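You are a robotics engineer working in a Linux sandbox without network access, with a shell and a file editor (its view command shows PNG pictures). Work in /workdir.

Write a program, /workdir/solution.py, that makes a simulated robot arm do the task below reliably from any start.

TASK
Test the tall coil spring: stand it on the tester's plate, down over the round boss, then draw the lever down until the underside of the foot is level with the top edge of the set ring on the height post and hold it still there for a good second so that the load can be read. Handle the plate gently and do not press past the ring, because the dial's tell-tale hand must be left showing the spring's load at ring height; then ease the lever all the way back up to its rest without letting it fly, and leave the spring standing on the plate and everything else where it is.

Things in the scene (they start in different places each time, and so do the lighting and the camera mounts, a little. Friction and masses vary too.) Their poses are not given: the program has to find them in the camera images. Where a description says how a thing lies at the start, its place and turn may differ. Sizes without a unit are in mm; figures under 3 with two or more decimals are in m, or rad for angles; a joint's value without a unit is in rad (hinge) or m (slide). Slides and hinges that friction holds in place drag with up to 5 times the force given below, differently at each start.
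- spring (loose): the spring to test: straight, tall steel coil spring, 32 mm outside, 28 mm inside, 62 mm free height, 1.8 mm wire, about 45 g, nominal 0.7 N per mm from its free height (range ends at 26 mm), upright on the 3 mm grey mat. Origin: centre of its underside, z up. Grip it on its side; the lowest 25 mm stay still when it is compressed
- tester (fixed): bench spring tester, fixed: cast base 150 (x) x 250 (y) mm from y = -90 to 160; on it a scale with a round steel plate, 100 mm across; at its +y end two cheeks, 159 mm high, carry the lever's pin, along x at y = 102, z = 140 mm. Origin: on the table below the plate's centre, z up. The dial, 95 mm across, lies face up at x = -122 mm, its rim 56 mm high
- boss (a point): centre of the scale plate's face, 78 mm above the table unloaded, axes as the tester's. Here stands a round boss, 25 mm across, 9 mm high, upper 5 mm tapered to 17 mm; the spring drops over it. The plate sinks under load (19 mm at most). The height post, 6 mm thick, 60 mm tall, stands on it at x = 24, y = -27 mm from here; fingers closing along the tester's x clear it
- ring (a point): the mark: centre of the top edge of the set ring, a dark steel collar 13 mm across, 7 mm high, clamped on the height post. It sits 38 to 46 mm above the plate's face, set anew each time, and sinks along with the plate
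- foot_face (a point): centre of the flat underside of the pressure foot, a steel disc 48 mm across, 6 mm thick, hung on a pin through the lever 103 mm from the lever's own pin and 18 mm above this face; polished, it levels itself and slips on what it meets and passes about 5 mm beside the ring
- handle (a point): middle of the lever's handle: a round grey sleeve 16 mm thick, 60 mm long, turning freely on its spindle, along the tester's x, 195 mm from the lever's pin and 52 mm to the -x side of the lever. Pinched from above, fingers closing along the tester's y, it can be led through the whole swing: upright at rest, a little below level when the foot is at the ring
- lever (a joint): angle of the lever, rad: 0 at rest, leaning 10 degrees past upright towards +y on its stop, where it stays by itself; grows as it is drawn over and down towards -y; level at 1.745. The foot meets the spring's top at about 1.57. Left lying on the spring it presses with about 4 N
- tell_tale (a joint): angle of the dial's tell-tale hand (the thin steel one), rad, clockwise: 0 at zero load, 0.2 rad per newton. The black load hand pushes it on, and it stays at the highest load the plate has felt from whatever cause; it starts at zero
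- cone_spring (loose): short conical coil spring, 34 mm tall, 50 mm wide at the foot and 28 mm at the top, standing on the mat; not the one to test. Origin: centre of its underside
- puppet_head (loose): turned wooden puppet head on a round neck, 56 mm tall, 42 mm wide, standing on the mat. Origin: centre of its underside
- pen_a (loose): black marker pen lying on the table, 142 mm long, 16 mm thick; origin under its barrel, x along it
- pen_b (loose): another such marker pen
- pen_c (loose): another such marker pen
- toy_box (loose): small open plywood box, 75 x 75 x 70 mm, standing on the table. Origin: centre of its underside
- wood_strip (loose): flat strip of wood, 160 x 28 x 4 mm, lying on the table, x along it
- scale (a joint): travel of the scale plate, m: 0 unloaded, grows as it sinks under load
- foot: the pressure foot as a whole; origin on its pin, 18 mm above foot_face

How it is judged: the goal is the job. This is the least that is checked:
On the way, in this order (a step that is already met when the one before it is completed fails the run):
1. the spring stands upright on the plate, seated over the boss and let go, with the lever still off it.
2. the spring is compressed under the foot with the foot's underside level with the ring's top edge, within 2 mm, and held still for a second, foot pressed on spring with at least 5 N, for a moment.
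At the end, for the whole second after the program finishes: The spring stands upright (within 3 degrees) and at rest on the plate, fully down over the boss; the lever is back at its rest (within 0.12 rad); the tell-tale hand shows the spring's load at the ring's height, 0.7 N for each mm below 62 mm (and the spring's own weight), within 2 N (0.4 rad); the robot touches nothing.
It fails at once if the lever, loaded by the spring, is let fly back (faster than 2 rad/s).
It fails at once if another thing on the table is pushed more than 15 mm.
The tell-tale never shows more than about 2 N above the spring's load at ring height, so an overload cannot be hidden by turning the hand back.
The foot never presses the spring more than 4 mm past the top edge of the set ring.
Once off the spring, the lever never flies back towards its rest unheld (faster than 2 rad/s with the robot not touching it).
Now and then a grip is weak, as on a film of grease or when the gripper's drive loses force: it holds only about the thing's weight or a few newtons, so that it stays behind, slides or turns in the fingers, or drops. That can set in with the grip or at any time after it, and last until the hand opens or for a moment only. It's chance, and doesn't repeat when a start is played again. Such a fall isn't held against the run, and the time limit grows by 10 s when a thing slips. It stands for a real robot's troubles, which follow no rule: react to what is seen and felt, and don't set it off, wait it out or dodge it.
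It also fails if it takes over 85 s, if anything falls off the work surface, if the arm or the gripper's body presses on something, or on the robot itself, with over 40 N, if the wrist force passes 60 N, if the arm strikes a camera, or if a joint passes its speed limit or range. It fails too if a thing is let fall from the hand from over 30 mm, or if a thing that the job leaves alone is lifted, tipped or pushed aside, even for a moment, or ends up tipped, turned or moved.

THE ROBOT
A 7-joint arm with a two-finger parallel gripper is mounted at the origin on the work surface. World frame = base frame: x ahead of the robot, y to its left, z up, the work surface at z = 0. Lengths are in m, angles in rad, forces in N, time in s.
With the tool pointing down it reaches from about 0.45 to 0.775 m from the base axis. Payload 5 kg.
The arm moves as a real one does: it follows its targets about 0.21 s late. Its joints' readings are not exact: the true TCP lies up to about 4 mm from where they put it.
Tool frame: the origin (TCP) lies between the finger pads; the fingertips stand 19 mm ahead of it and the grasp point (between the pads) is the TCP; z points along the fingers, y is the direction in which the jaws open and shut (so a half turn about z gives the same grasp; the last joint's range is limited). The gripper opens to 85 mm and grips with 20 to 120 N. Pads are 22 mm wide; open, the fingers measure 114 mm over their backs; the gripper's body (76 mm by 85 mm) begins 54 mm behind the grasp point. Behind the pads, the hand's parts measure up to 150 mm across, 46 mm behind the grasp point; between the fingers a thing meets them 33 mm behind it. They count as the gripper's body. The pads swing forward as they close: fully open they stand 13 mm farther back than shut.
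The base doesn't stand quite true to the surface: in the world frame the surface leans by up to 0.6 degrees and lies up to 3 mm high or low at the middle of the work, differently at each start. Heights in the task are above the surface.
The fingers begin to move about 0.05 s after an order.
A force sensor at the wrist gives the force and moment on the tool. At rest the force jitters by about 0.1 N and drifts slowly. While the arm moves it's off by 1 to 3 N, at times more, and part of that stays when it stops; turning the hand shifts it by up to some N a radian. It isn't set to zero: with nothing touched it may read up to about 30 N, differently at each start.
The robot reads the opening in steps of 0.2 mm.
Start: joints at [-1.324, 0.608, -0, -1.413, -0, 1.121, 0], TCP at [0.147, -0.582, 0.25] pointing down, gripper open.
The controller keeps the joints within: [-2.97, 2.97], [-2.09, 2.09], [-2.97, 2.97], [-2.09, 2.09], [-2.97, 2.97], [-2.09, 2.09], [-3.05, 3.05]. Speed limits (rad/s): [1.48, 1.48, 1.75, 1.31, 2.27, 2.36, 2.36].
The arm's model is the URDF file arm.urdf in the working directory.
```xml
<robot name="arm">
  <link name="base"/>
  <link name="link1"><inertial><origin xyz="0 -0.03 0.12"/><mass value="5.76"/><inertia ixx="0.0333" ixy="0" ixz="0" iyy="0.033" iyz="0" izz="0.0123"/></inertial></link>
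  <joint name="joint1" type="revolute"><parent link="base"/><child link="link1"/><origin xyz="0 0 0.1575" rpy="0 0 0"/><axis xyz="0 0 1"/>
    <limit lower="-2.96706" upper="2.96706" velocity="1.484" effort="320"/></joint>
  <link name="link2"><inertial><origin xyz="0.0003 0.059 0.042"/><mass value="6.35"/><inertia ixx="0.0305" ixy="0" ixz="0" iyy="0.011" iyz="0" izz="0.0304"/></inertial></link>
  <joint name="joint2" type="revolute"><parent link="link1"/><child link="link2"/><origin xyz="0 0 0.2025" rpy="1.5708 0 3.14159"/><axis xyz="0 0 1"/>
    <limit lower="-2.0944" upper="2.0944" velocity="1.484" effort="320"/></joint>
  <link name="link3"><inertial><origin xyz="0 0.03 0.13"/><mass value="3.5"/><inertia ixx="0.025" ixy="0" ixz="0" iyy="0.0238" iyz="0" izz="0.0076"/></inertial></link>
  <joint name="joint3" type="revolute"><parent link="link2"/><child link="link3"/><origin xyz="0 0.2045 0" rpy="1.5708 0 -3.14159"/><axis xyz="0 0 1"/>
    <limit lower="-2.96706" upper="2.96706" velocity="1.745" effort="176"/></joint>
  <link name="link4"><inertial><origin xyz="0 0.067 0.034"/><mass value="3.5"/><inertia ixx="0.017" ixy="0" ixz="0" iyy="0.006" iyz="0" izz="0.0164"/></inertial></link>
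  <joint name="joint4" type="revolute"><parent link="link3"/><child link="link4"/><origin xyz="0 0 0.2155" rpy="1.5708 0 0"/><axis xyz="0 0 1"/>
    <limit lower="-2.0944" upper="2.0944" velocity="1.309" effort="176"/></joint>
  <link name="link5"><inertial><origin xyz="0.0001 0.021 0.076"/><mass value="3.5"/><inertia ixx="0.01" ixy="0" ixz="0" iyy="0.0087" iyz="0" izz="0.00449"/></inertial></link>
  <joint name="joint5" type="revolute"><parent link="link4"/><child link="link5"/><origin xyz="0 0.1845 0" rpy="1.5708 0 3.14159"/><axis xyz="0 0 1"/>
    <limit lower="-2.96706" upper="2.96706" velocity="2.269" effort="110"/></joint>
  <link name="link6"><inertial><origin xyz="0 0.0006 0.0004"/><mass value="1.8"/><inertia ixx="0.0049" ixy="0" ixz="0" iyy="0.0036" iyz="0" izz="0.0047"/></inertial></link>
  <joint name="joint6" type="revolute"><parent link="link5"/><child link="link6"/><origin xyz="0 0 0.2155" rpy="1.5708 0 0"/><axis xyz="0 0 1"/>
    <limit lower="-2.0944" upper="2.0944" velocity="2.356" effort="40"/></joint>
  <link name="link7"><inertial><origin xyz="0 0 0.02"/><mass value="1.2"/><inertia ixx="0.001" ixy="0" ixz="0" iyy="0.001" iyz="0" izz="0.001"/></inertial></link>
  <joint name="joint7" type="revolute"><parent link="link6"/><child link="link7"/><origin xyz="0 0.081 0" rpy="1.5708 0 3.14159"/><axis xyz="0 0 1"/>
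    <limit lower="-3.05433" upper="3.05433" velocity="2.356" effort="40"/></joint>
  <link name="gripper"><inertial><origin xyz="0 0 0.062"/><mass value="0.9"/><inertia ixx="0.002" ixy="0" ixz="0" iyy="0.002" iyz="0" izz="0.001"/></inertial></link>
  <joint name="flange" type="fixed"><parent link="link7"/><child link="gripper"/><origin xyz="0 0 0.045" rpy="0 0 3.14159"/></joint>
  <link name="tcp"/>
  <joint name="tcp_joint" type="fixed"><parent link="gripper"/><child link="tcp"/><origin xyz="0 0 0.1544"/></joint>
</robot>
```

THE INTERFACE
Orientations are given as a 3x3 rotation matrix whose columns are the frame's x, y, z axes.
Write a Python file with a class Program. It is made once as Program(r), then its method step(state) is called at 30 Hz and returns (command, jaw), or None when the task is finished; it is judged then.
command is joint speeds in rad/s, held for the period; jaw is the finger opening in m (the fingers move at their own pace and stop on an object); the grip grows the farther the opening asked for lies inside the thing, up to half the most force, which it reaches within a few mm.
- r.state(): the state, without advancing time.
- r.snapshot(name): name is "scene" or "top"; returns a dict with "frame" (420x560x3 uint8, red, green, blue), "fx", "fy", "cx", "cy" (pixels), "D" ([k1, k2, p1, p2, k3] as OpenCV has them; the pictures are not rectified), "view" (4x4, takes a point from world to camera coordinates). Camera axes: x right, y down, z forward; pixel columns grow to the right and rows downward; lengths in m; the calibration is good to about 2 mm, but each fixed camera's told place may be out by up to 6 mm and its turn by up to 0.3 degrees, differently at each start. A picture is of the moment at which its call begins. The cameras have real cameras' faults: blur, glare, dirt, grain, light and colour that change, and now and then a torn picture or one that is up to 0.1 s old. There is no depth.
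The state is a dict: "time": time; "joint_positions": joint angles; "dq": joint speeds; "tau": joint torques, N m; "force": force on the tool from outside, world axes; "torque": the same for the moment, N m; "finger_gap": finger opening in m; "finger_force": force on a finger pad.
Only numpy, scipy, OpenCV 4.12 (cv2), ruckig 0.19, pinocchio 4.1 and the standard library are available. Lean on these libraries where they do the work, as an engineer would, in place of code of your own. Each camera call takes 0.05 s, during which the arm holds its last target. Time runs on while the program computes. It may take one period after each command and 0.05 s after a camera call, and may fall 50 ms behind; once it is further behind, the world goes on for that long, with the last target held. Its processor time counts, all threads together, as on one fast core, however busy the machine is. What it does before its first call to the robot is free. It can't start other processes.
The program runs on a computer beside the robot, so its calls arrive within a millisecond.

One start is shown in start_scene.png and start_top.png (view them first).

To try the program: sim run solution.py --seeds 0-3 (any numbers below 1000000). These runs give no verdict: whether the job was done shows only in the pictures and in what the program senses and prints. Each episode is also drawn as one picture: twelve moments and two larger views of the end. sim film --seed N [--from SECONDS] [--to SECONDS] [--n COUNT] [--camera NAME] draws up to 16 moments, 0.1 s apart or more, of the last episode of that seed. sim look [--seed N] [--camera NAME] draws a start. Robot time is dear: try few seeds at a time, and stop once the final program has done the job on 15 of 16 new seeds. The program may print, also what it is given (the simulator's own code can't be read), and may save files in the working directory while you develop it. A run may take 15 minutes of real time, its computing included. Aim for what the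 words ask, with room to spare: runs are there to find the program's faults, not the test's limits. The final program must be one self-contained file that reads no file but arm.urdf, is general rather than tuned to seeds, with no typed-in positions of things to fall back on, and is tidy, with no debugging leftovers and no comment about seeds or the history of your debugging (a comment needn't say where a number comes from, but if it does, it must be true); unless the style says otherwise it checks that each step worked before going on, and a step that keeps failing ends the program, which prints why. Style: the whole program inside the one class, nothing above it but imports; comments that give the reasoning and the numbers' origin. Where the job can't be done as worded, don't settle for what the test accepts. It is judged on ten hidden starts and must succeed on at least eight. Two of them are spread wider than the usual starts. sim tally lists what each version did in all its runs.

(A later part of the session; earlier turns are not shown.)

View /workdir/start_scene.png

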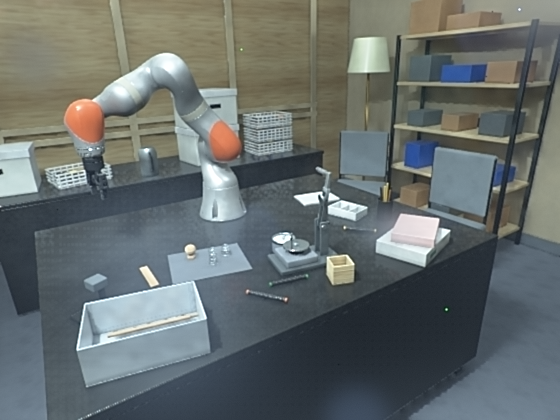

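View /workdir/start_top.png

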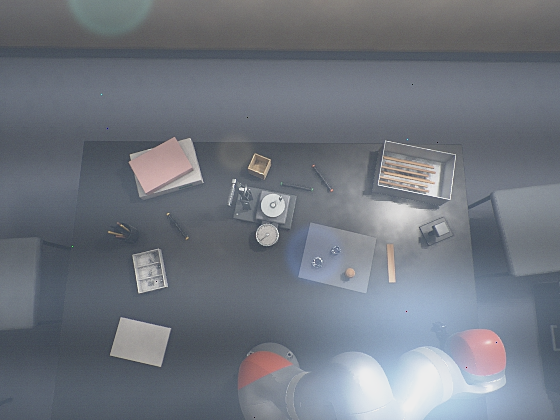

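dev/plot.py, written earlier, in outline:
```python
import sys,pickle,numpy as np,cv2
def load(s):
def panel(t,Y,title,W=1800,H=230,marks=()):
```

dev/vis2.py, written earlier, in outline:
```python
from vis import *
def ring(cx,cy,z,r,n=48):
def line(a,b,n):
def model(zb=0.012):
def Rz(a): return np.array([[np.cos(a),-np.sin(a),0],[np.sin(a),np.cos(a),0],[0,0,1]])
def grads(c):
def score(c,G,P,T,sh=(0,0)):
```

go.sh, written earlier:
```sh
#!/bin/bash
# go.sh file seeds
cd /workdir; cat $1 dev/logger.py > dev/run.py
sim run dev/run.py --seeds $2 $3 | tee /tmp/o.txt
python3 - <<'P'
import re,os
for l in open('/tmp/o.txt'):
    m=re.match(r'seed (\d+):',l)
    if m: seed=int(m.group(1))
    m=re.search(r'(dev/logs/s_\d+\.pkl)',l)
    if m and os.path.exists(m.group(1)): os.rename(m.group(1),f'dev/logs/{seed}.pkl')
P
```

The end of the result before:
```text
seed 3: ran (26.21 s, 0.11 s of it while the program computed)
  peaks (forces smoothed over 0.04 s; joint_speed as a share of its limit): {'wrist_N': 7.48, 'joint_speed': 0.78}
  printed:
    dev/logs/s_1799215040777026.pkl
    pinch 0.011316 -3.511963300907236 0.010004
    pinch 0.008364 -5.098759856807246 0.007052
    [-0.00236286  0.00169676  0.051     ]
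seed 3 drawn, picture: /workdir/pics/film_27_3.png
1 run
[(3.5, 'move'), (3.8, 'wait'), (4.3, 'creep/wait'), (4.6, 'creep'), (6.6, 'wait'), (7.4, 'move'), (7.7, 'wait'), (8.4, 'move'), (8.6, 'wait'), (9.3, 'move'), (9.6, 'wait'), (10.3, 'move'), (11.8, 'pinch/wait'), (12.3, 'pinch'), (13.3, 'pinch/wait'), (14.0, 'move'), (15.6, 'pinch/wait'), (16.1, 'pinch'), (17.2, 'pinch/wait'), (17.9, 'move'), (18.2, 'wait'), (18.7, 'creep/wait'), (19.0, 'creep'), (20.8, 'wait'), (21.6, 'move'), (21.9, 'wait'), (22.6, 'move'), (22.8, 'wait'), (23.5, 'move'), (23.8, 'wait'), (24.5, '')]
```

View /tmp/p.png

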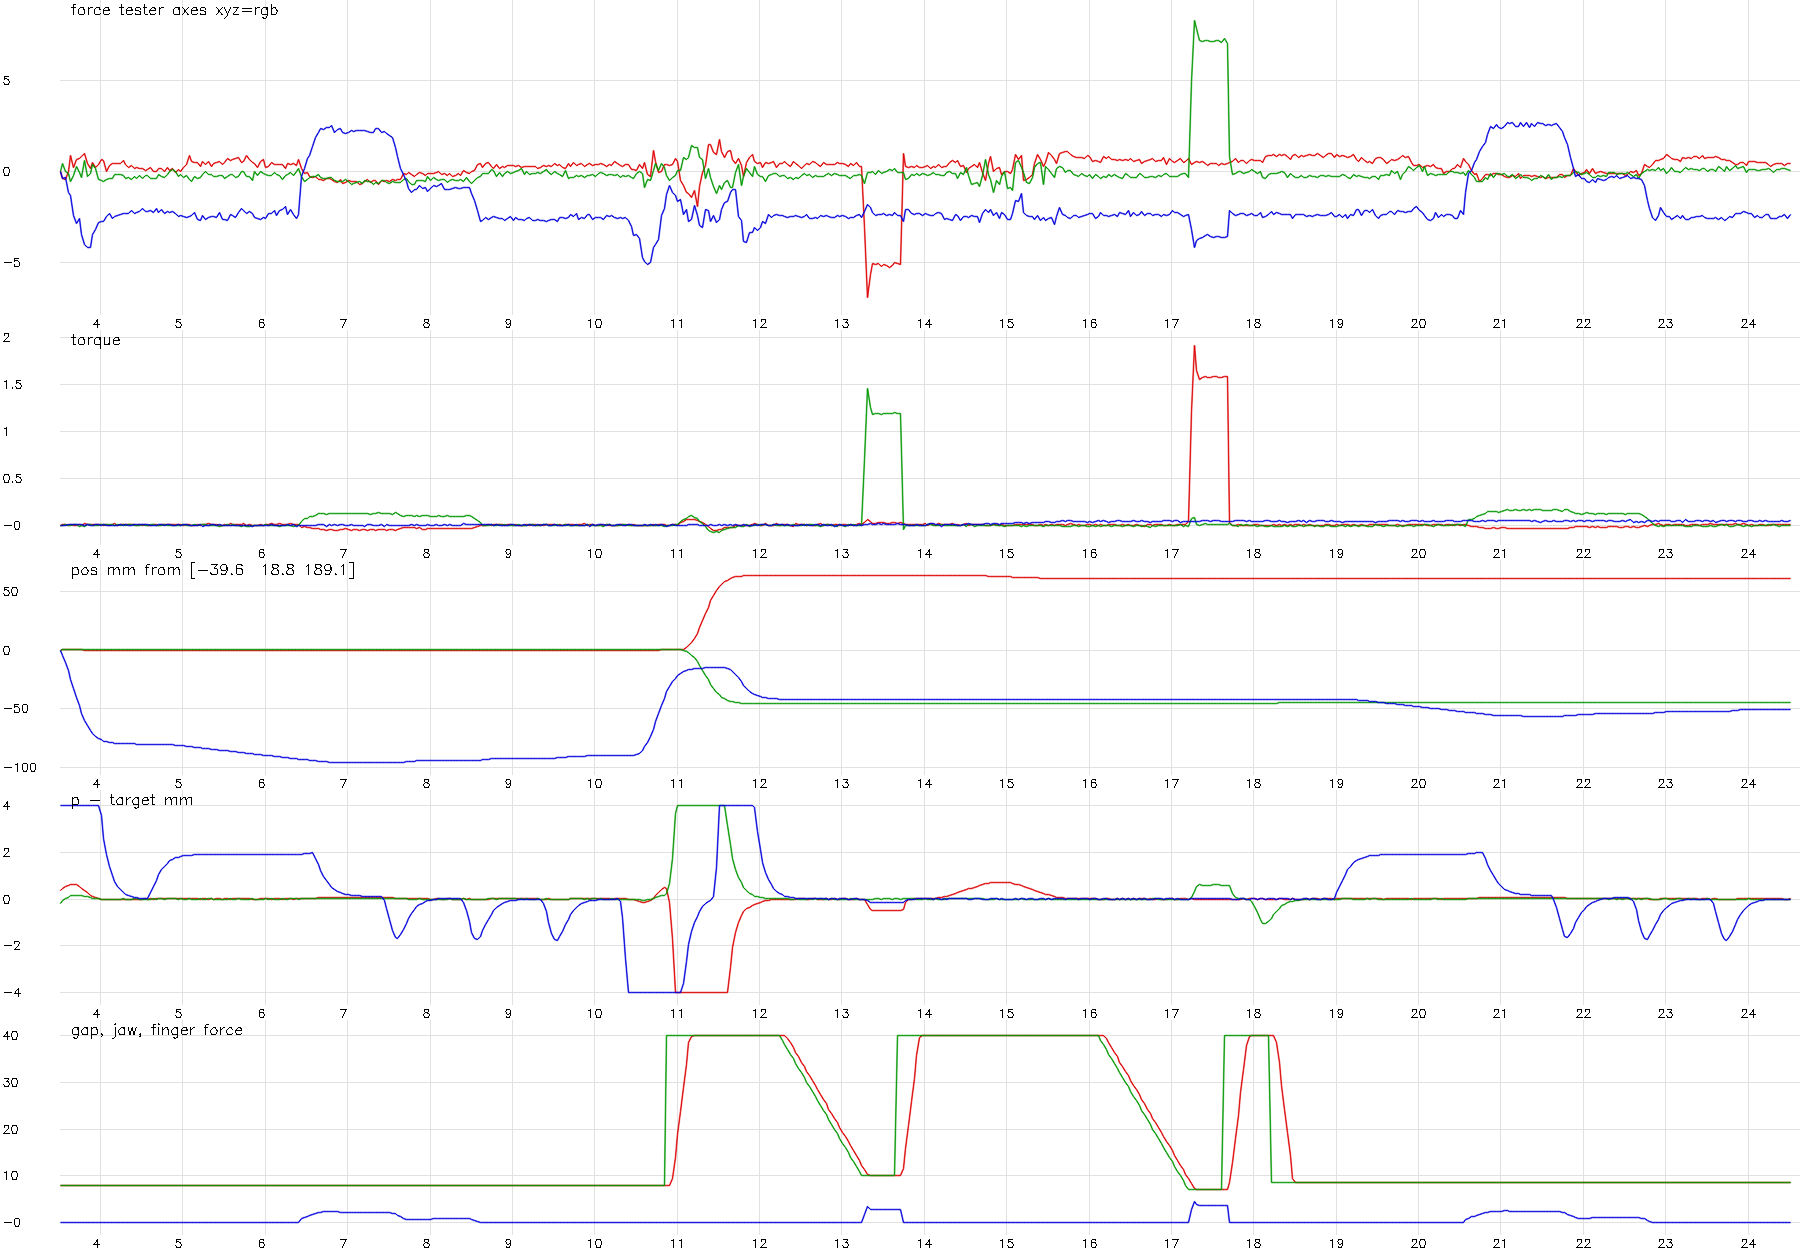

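```bash
cd /workdir/dev; python3 -c "
from plot import *
A=load(3);t=A['time']
for a,b in [(4.3,4.6),(5,6.3),(7.0,7.4),(8,8.4),(9,9.3),(10,10.3),(18.6,19),(21.2,21.6),(22.2,22.6),(23.1,23.5),(24.1,24.5)]:
    m=(t>a)&(t<b); print(a,(A['p'][m,2].mean()*1e3).round(2),A['force'][m].mean(0).round(2),A['force'][m].std(0).round(2),A['torque'][m].std(0).round(3),A['finger_force'][m].mean().round(2))
for a,b in[(6.3,6.8),(13.15,13.45),(20.4,20.9)]:
  for i in np.where((t>a)&(t<b))[0]: print(round(t[i],2),(A['p'][i]*1e3).round(2),A['force'][i].round(2),round(A['finger_force'][i],2),A['finger_gap'][i])
"
```

View /workdir/pics/film_27_3.png

```text
4.3 109.08 [ 3.62 -0.25  0.45] [0.09 0.09 0.09] [0.005 0.003 0.003] 0.0
5 102.36 [ 3.92 -0.22  0.26] [0.17 0.14 0.19] [0.006 0.006 0.004] 0.0
7.0 93.13 [ 2.8  -0.38  4.91] [0.08 0.07 0.07] [0.004 0.004 0.006] 2.25
8 95.01 [ 3.24 -0.34  1.79] [0.08 0.05 0.09] [0.003 0.004 0.004] 0.82
9 96.98 [ 3.75 -0.    0.04] [0.04 0.1  0.08] [0.004 0.005 0.005] 0.0
10 98.98 [ 3.84 -0.14  0.16] [0.08 0.07 0.07] [0.003 0.004 0.005] 0.0
18.6 147.12 [ 4.3  -0.34  0.27] [0.07 0.05 0.05] [0.004 0.005 0.005] 0.0
21.2 132.89 [ 3.15 -0.15  5.26] [0.08 0.1  0.1 ] [0.002 0.005 0.006] 2.47
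22.2 134.75 [ 3.36 -0.02  2.33] [0.05 0.09 0.08] [0.005 0.004 0.006] 1.07
23.1 136.67 [4.23 0.04 0.16] [0.1  0.07 0.07] [0.005 0.003 0.007] 0.0
24.1 138.68 [3.93 0.09 0.19] [0.06 0.06 0.08] [0.003 0.005 0.004] 0.0
6.31 [537.89  72.47  97.03] [ 3.82 -0.04  0.57] 0.0 0.008036
6.34 [537.88  72.47  96.76] [ 3.87 -0.19  0.32] 0.0 0.008036
6.38 [537.88  72.47  96.49] [3.8  0.   0.06] 0.0 0.008036
6.41 [537.88  72.47  96.23] [4.16 0.13 0.28] 0.0 0.008036
6.44 [537.9   72.47  95.98] [ 3.59 -0.22  2.42] 0.99 0.008036
6.48 [537.91  72.47  95.73] [ 3.26 -0.42  2.83] 1.19 0.008036
6.51 [537.91  72.47  95.48] [ 3.32 -0.32  3.39] 1.38 0.008036
6.54 [537.92  72.46  95.22] [ 3.14 -0.19  3.54] 1.56 0.008036
6.58 [537.92  72.47  94.97] [ 3.13 -0.09  4.04] 1.74 0.008036
6.61 [537.93  72.47  94.71] [ 3.19 -0.1   4.56] 1.91 0.008036
6.64 [537.93  72.46  94.45] [3.01 0.02 4.8 ] 2.09 0.008036
6.68 [537.94  72.47  94.2 ] [ 2.97 -0.14  5.04] 2.25 0.008036
6.71 [537.94  72.47  93.96] [ 2.95 -0.16  4.98] 2.32 0.008036
6.74 [537.95  72.47  93.77] [ 3.05 -0.21  5.12] 2.34 0.008036
6.78 [537.95  72.48  93.61] [ 3.05 -0.14  5.12] 2.34 0.008036
13.18 [591.22  14.43 147.12] [ 3.93 -0.2   0.25] 0.0 0.014268
13.21 [591.21  14.43 147.11] [ 3.74 -0.11  0.32] 0.0 0.013284
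13.24 [591.22  14.44 147.11] [ 3.73 -0.2   0.14] 0.0 0.0123
13.28 [591.19  14.44 147.11] [0.35 0.06 0.47] 1.66 0.011316
13.31 [590.98  14.48 147.05] [-3.32  1.44  0.87] 3.37 0.010332000000000001
13.34 [590.76  14.52 146.98] [-2.06  1.19  0.7 ] 2.87 0.010168
13.38 [590.73  14.54 146.96] [-1.49  1.12  0.44] 2.78 0.010004
13.41 [590.74  14.54 146.96] [-1.56  0.98  0.26] 2.79 0.010004
13.44 [590.73  14.54 146.95] [-1.44  1.19  0.31] 2.79 0.010004
20.41 [588.85  16.13 137.54] [3.67 0.04 0.22] 0.0 0.008528
20.44 [588.86  16.13 137.28] [3.66 0.02 0.11] 0.0 0.008528
20.48 [588.86  16.12 137.01] [ 3.84 -0.05  0.09] 0.0 0.008528
20.51 [588.86  16.13 136.74] [ 3.66 -0.03  0.51] 0.0 0.008528
20.54 [588.85  16.13 136.48] [ 4.15 -0.1   0.28] 0.0 0.008528
20.58 [588.86  16.13 136.21] [ 3.95 -0.25  1.5 ] 0.7 0.008528
20.61 [588.88  16.14 135.98] [3.88 0.06 2.55] 0.97 0.008528
20.64 [588.88  16.13 135.73] [ 3.48 -0.06  2.73] 1.26 0.008528
20.68 [588.89  16.13 135.47] [ 3.28 -0.18  3.16] 1.4 0.008528
20.71 [588.89  16.13 135.22] [ 3.26 -0.41  3.36] 1.58 0.008528
20.74 [588.9   16.13 134.97] [ 2.86 -0.32  3.79] 1.75 0.008528
20.78 [588.9   16.13 134.71] [ 2.98 -0.34  4.03] 1.92 0.008528
20.81 [588.91  16.13 134.45] [ 3.27 -0.17  4.28] 2.09 0.008528
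20.84 [588.92  16.13 134.2 ] [ 3.21 -0.31  4.69] 2.26 0.008528
20.88 [588.92  16.13 133.94] [3.25 0.04 5.16] 2.42 0.008528
```

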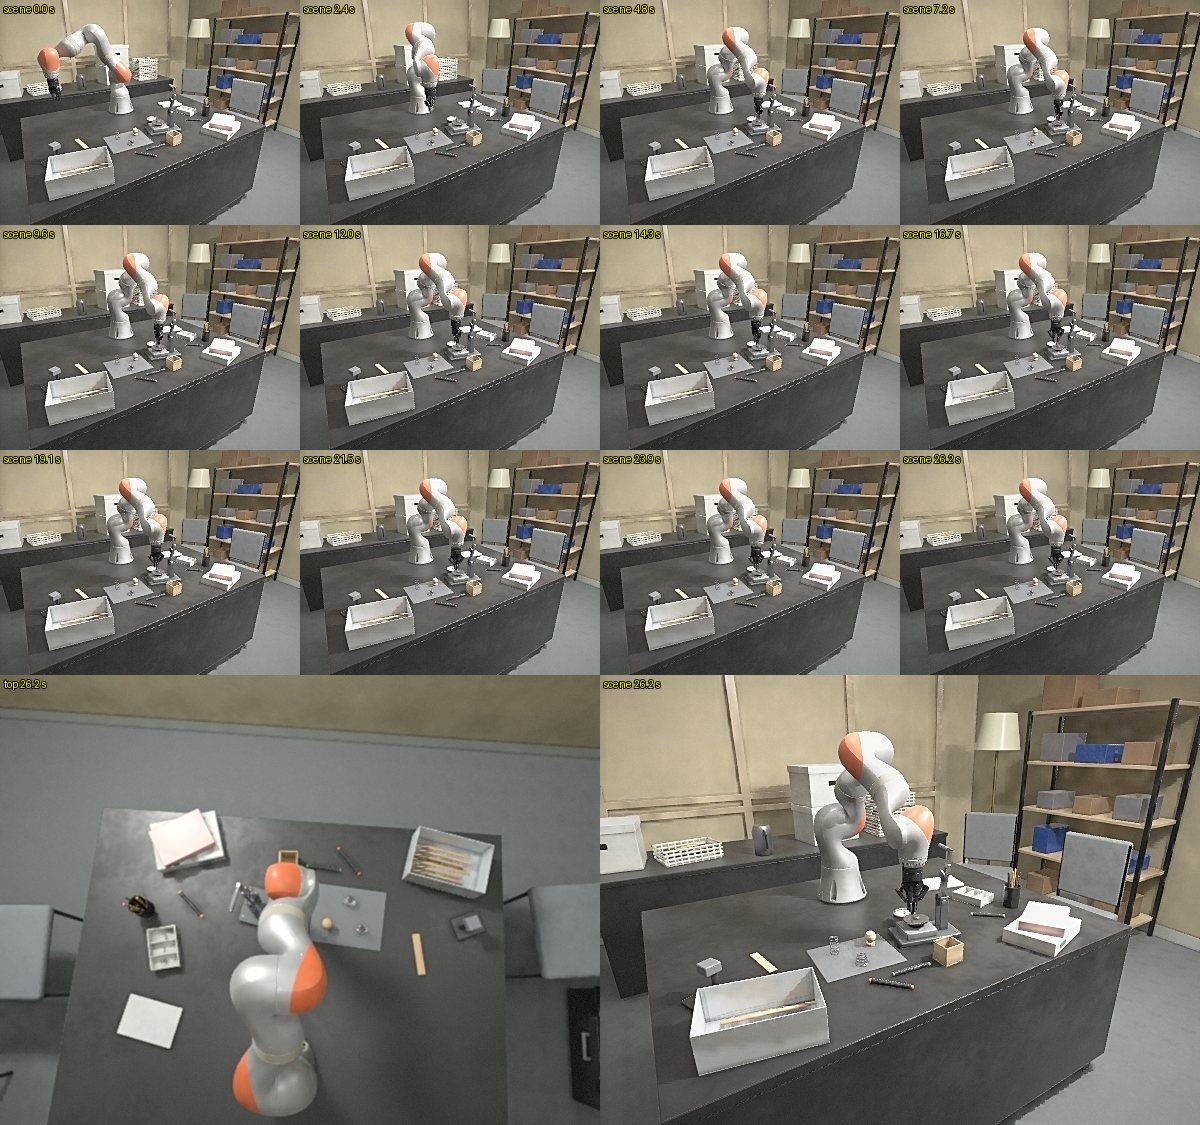

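```bash
cd /workdir; cp dev/part_head.py dev/e2.py; cat >> dev/e2.py <<'E'

    UP=np.array([0,0,1.])
    def at(self,x,y,z): return self.placed(np.array([x,y,z]),self.tester)+[0,0,self.dz]
    def touch(self,v,dist,pads=True,thr=2.0,give=0):
        _,f0=yield from self.wait(0.2)
        z0=self.p[2]; last=self.here()[2]
        while z0-self.p[2]<dist:
            f=self.state['force']-f0
            side=np.r_[f[:2],0]; n=np.linalg.norm(side); side*=max(0,n-0.8)/max(n,1e-9)
            yield self.aim(self.p-self.UP*v*self.DT+give*side*self.DT)
            z=self.here()[2]
            if (self.state['force']-f0)[2]>thr or pads and self.state['finger_force']>0.2:
                p,f=yield from self.wait(0.45); p,f=yield from self.wait(0.2)
                print('  touch',round((z+last)*500,2),'k',(f-f0)[2]/((z+last)/2-p[2])/1e3,(f-f0).round(2))
                return (z+last)/2
            last=z
    def pinch(self):
        _,f0=yield from self.wait(0.15)
        while self.jaw>0.001:
            self.jaw-=0.035*self.DT; yield self.q
            f=(self.state['force']-f0)@self.R[:,1]
            if abs(f)>2 or self.state['finger_force']>0.3: break
        g=self.state['finger_gap']
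        self.jaw=0.04
        p=self.p+self.R[:,1]*np.sign(f)*(g/2-0.003)
        yield from self.wait(0.2)
        return p
    def grip(self,w,v=0.06):
        while self.jaw>w:
            self.jaw=max(w,self.jaw-v*self.DT); yield self.q
        yield from self.wait(0.25)
        print('  grip',self.state['finger_gap'],self.state['finger_force'])
    def handle(self,th):
        a=th-np.radians(10)
        return self.at(-.052,.102-.195*np.sin(a),.140+.195*np.cos(a))
    def swing(self,th,speed,f0):
        t0=self.th
        for s in self.ease(max(abs(th-t0)/speed,.5)):
            self.th=t0+s*(th-t0)
            f=(self.state['force']-f0)@self.R[:,2]
            self.slide+=np.sign(f)*max(0,abs(f)-2)*0.00012*self.DT
            yield self.aim(self.handle(self.th)+self.slide*self.R[:,2])
    def run(self):
        self.survey(); yaw=self.tester[2]; X,Y=self.down(yaw+np.pi/2),self.down(yaw); self.dz=0.
        self.jaw=0.0085
        yield from self.move(self.at(-.04,.019,.2),X,speed=.5,joint=True)
        yield from self.move(self.at(-.04,.019,.078+.019+.010))
        yield from self.wait(0.2)
        z=yield from self.touch(0.01,0.025)
        self.dz=z-.097
        yield from self.move(self.p+[0,0,.073])
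        self.jaw=0.04
        yield from self.move(self.at(.024,-.027,.167))
        yield from self.move(self.at(.024,-.027,.097+.051))
        yield from self.wait(0.3)
        p=yield from self.pinch()
        yield from self.move(p,Y)
        yield from self.wait(0.2)
        p=yield from self.pinch()
        yield from self.move(p); self.jaw=0.0085
        e=(p-self.at(.024,-.027,0))[:2]; print('err',e*1e3,self.dz*1e3,self.scene['shift'])
        self.tester[:2]+=e; self.spring+=e
        yield from self.wait(0.2)
        h=(yield from self.touch(0.01,0.02))-z; print('h',h); self.h=h
        yield from self.move(self.p+[0,0,.04])
        self.jaw=0.052
        yield from self.move(np.r_[self.spring,.15],speed=.35)
        yield from self.move(np.r_[self.spring,.040+self.dz])
        yield from self.wait(0.2)
        yield from self.grip(0.031)
        self.jaw=0.052
        yield from self.wait(0.15)
        yield from self.move(self.p,X)
        yield from self.wait(0.2)
        yield from self.grip(0.028)
        yield from self.move(self.p+[0,0,.145])
        yield from self.move(self.at(0,0,.182))
        yield from self.move(self.at(0,0,.078+.037+.022))
        yield from self.wait(0.2)
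        z=yield from self.touch(0.012,0.035,False,2.5,0.0002)
        print('seat',z-self.at(0,0,.115)[2],self.p-self.at(0,0,.115))
        yield from self.move(np.r_[self.p[:2],z-.0005])
        self.jaw=0.046
        yield from self.wait(0.4)
        yield from self.move(self.at(0,0,.097+.062+.012))
        self.jaw=0.022
        yield from self.wait(0.3)
        z=yield from self.touch(0.012,0.02)
        print('top',z-self.at(0,0,.097)[2])
        yield from self.move(self.p+[0,0,.03])
        T=self.turn('z',yaw)@self.turn('x',np.radians(45))@self.down(0)
        self.jaw=0.045; self.th=0.015; self.slide=0.
        yield from self.move(self.handle(self.th)-T[:,2]*.09,T)
        yield from self.move(self.handle(self.th))
        yield from self.wait(0.3)
        _,f0=yield from self.wait(0.2)
        yield from self.grip(0.0145,0.04)
        yield from self.swing(1.40,0.4,f0)
        c=.062-h; face=.078+h-(700*c+.44)/1550; th=np.radians(100)+np.arcsin((.122-face)/.103); print(th)
        yield from self.swing(th,0.1,f0)
        yield from self.wait(2.0)
        yield from self.swing(1.40,0.2,f0)
        yield from self.swing(0.015,0.4,f0)
        yield from self.wait(0.3)
        self.jaw=0.045
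        yield from self.wait(0.4)
        yield from self.move(self.p-T[:,2]*.09)
        yield from self.move(self.p+self.turn('z',yaw)@[0,-.15,0])
        yield from self.wait(0.4)
E
dev/go.sh dev/e2.py 3; python3 dev/plot.py 3 16 99
```

View /tmp/p.png

```text
seed 3: ran (53.74 s, 0.14 s of it while the program computed)
  peaks (forces smoothed over 0.04 s; joint_speed as a share of its limit): {'wrist_N': 38.41, 'joint_speed': 0.78}
  printed:
    dev/logs/s_1799215194989037.pkl
      touch 96.2 k 1.599570490807997 [-0.33 -0.11  3.37]
    err [-2.31294161  1.93764009] -0.7958709294841187 [1.  1.5]
      touch 136.41 k 1.3785411568131796 [-0.73 -0.08  2.89]
    h 0.04020216756828106
      grip 0.032636 58.82170457392931
      grip 0.032636 58.943519024178386
      touch 115.64 k 1.6577321779311216 [-1.07  0.21  4.18]
    seat 0.0014325859807748642 [-2.21101746e-08  2.13522403e-07 -1.20000000e-03]
      touch 157.25 k 0.7138113645152648 [-0.04  0.35  1.84]
    top 0.061046023926701415
      grip 0.015088 28.275051712989807
    1.8809473653866582
seed 3 drawn, picture: /workdir/pics/film_28_3.png
1 run
[(16.0, 'move'), (17.1, 'wait'), (17.3, 'grip'), (17.6, 'grip/wait'), (17.9, 'wait'), (18.0, 'move'), (19.7, 'wait'), (19.9, 'grip'), (20.3, 'grip/wait'), (20.6, 'move'), (23.1, 'wait'), (23.3, 'touch/wait'), (23.5, 'touch'), (25.4, 'touch/wait'), (26.1, 'move'), (26.4, 'wait'), (26.8, 'move'), (27.3, 'wait'), (27.6, 'touch/wait'), (27.8, 'touch'), (29.1, 'touch/wait'), (29.7, 'move'), (31.8, 'wait'), (32.3, 'grip'), (33.1, 'grip/wait'), (33.3, 'swing'), (41.6, 'wait'), (43.6, 'swing'), (49.5, 'wait'), (50.2, 'move'), (51.6, 'wait'), (52.0, '')]
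```

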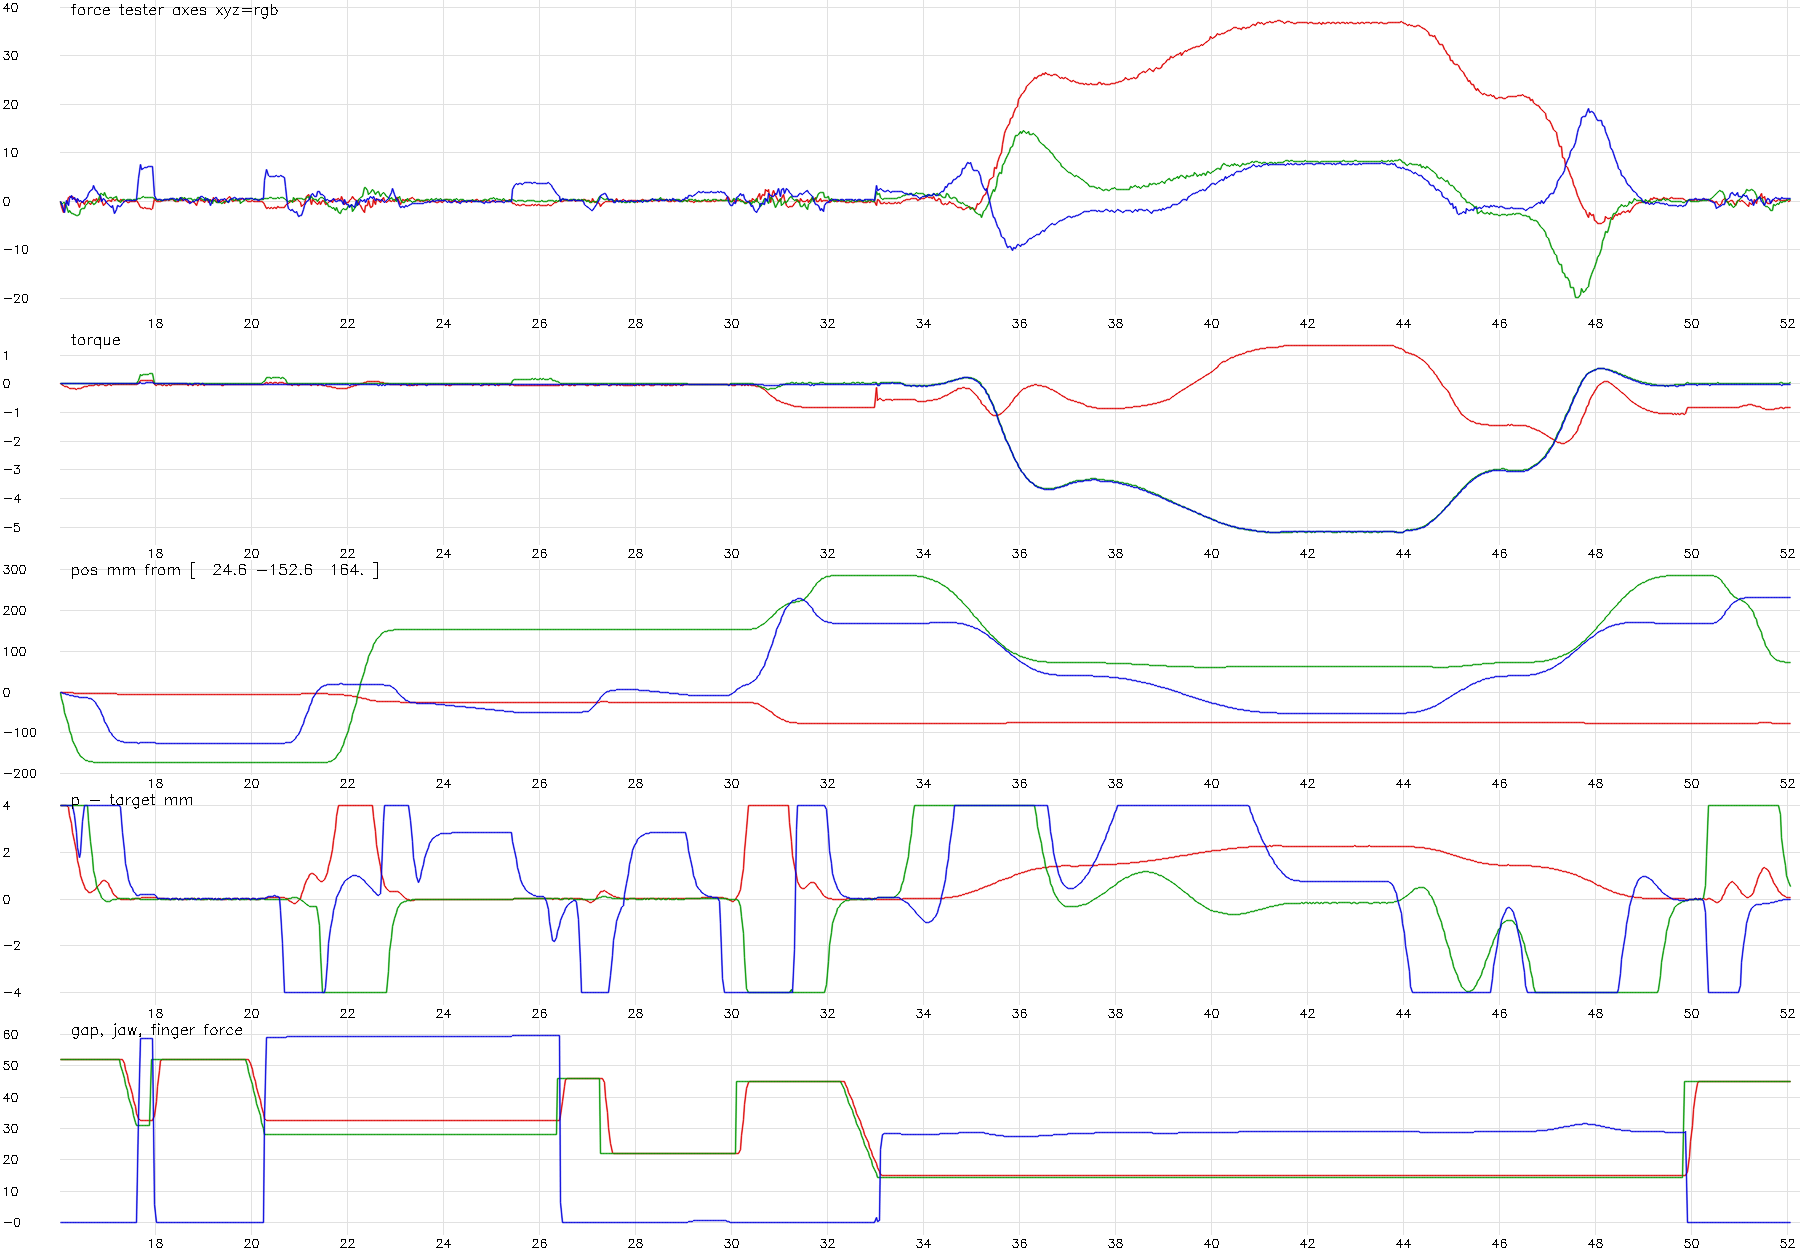

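View /workdir/pics/film_28_3.png

```bash
cd /workdir; sim film --seed 3 --from 42.5 --to 42.5 --n 1 --camera top; sim film --seed 3 --from 42.5 --to 42.5 --n 1 --camera scene; python3 -c "
import cv2,glob,os
for f in sorted(glob.glob('pics/film*'),key=os.path.getmtime): print(f,cv2.imread(f).shape)"
```

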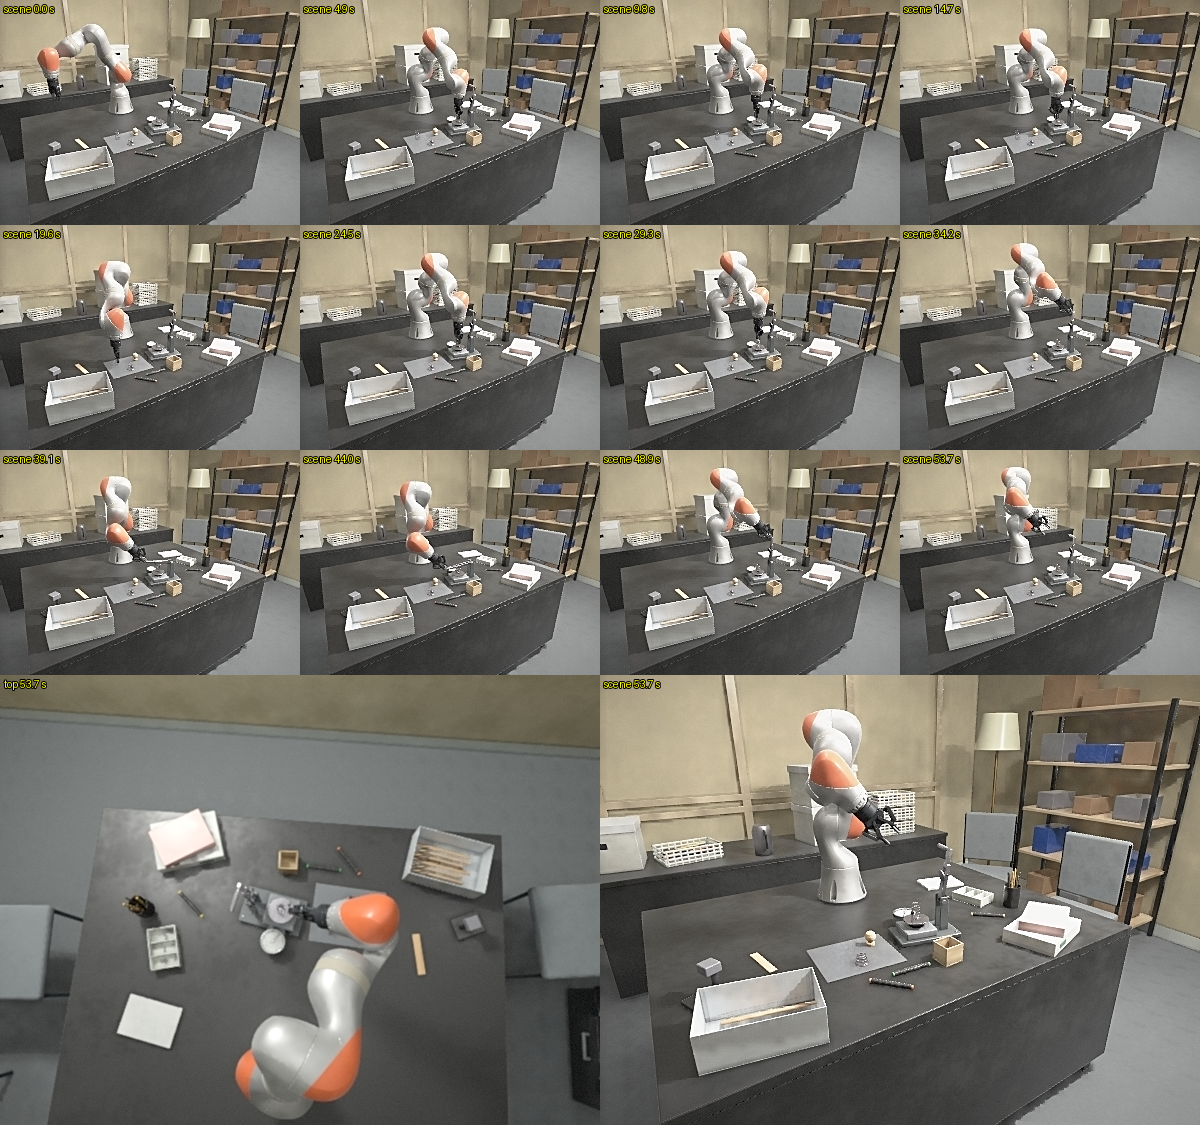

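```text
picture: /workdir/pics/part_0_3.png
picture: /workdir/pics/part_1_3.png
pics/film_27_3.png (1125, 1200, 3)
pics/film_28_3.png (1125, 1200, 3)
```

```bash
cd /workdir; python3 -c "
import cv2,numpy as np,sys
sys.path.insert(0,'dev')
from plot import load
a=cv2.imread('pics/part_0_3.png');b=cv2.imread('pics/part_1_3.png');print(a.shape)
f=lambda im,x0,y0,w:cv2.resize(im[int(y0*im.shape[0]):int((y0+w)*im.shape[0]),int(x0*im.shape[1]):int((x0+w)*im.shape[1])],(800,600),interpolation=cv2.INTER_CUBIC)
A=load(3); t=np.mean([p[2]['frame'] for p in A['pics'][-8:] if p[1]=='top'],0).astype('u1')[...,::-1];s=np.mean([p[2]['frame'] for p in A['pics'][-8:] if p[1]=='scene'],0).astype('u1')[...,::-1]
cv2.imwrite('/tmp/a.png',np.vstack([np.hstack([f(a,.37,.45,.2),f(b,.42,.45,.2)]),np.hstack([f(t,.37,.45,.2),f(s,.42,.45,.2)])]))"
```

View /tmp/a.png

```text
(450, 1200, 3)
```

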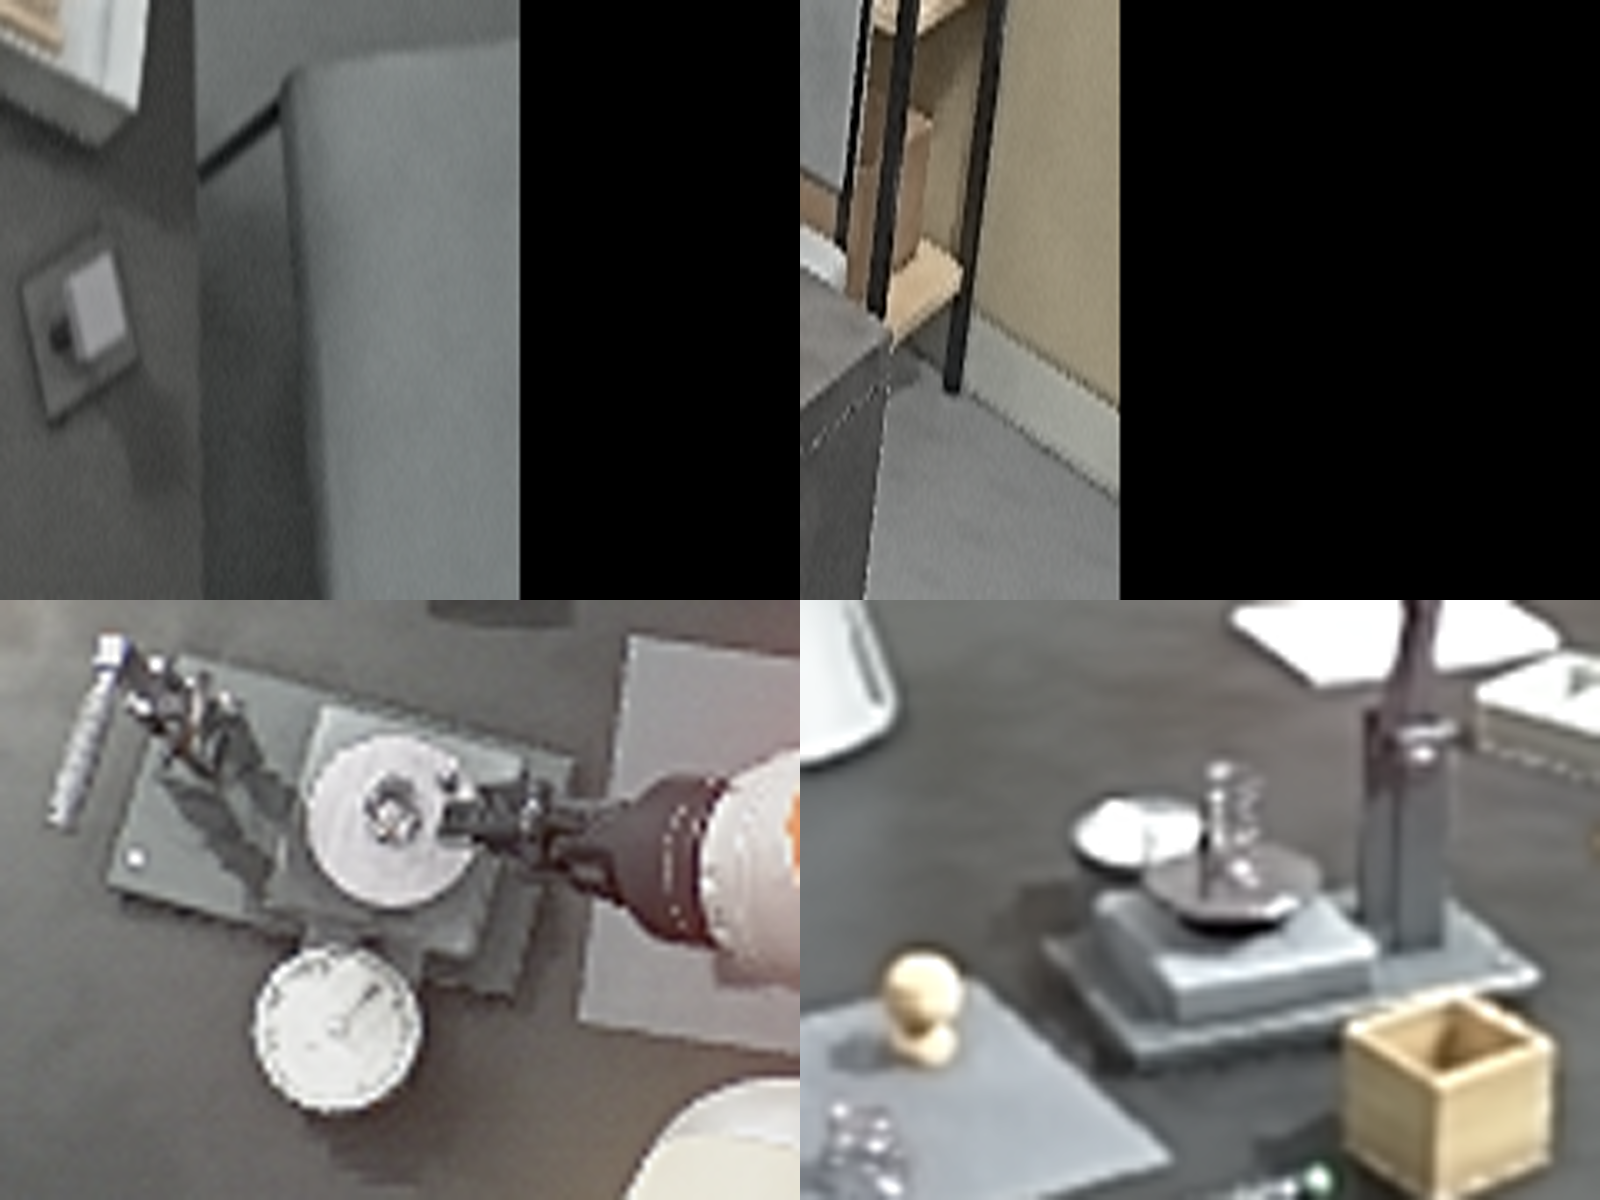

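```bash
cd /workdir/dev; cat > dial.py <<'E'
from vis2 import *
import plot,sys
def profile(c,pose):
    ang=np.radians(np.arange(0,360,2)); r=np.arange(.012,.035,.002)
    A,R=np.meshgrid(ang,r,indexing='ij'); a=np.radians(135)-A
    P=np.stack([-.122+R*np.cos(a),R*np.sin(a),np.full_like(R,.053)],-1)@Rz(pose[2]).T+[pose[0],pose[1],0]
    uv=proj(c,P); v=ndimage.map_coordinates(c['grey'],[uv[...,1],uv[...,0]],order=3)
    d=(ndimage.median_filter(v,(31,1),mode='wrap')-v).mean(1)
    return ang,ndimage.gaussian_filter1d(d,1.5,mode='wrap')
def peaks(ang,d,n=3):
    d=d.copy();o=[]
    for i in range(n):
        k=d.argmax(); o.append((round(float((ang[k]+.5)%(2*np.pi)-.5)/.2,2),round(float(d[k]),1))); d[np.abs((ang-ang[k]+np.pi)%(2*np.pi)-np.pi)<.35]=-99
    return o
if __name__=='__main__':
    res=pickle.load(open('/tmp/res.pkl','rb'))
    for s in range(24): print(s,peaks(*profile(load(s)['top'],res[s][0])))
    A=plot.load(3); c=merge([p[2] for p in A['pics'][-8:] if p[1]=='top']); print(peaks(*profile(c,res[3][0])))
    v=A['vars']; t=A['time']; m=(t>36.5)&(t<47); R=Rz(v['tester'][2]); P=(A['p'][m]-[*v['tester'][:2],v['dz']])@R; F=(A['force'][m]-A['force'][(t>32)&(t<32.3)].mean(0))@R
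    n=np.array([1,1])/2**.5; a=np.radians(45)-np.arcsin((P[:,1:]-[.102,.14])@n/.195)
    Ft=F[:,1]*np.cos(a)+F[:,2]*np.sin(a); face=140+103*np.cos(a)-18
    cv2.imwrite('/tmp/p.png',plot.panel(140-face,np.c_[Ft*195/103/np.sin(a),np.maximum(0,140-face-.3)/(1/.7+1/1.55)-4],'foot force vs travel',H=700))
E
python3 dial.py
```

View /tmp/p.png

```text
0 [(-1.05, 32.1), (9.25, 3.4), (14.49, 2.0)]
1 [(-0.7, 37.5), (19.2, 0.7), (4.19, 0.5)]
2 [(-1.05, 72.2), (4.19, 6.9), (22.69, 3.9)]
3 [(-1.05, 31.2), (9.42, 7.3), (14.14, 2.4)]
4 [(-0.7, 43.0), (24.43, 3.1), (9.6, 1.2)]
5 [(-0.87, 51.0), (2.27, 1.1), (23.04, 0.7)]
6 [(-0.7, 44.8), (4.36, 3.0), (9.42, 1.6)]
7 [(-0.87, 50.9), (9.42, 3.5), (24.43, 2.3)]
8 [(-0.7, 39.4), (19.2, 7.0), (7.33, 5.2)]
9 [(-0.7, 0.4), (1.22, 0.0), (25.13, 0.0)]
10 [(-0.7, 44.5), (14.31, 3.1), (4.19, 2.2)]
11 [(-0.35, 10.1), (14.31, 0.5), (9.42, 0.4)]
12 [(-0.7, 37.8), (9.42, 1.1), (2.44, 1.0)]
13 [(-0.87, 40.8), (19.2, 5.4), (16.58, 3.0)]
14 [(-0.87, 50.7), (14.49, 4.8), (17.45, 2.1)]
15 [(-0.7, 60.2), (14.31, 2.5), (6.28, 2.4)]
16 [(-0.7, 56.4), (24.09, 3.1), (2.97, 1.3)]
17 [(-0.7, 34.7), (19.2, 2.4), (15.36, 0.3)]
18 [(-0.52, 4.2), (15.71, 0.0), (-2.44, 0.0)]
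19 [(-0.7, 56.4), (14.31, 4.4), (19.37, 4.4)]
20 [(-0.7, 40.9), (8.55, 1.8), (27.4, 1.1)]
21 [(-0.87, 71.5), (11.52, 3.0), (5.06, 2.5)]
22 [(-1.05, 37.0), (26.35, 1.5), (9.25, 1.4)]
23 [(-0.87, 66.1), (19.37, 6.1), (9.25, 4.9)]
[(14.49, 49.4), (9.42, 8.2), (-0.87, 5.6)]
```

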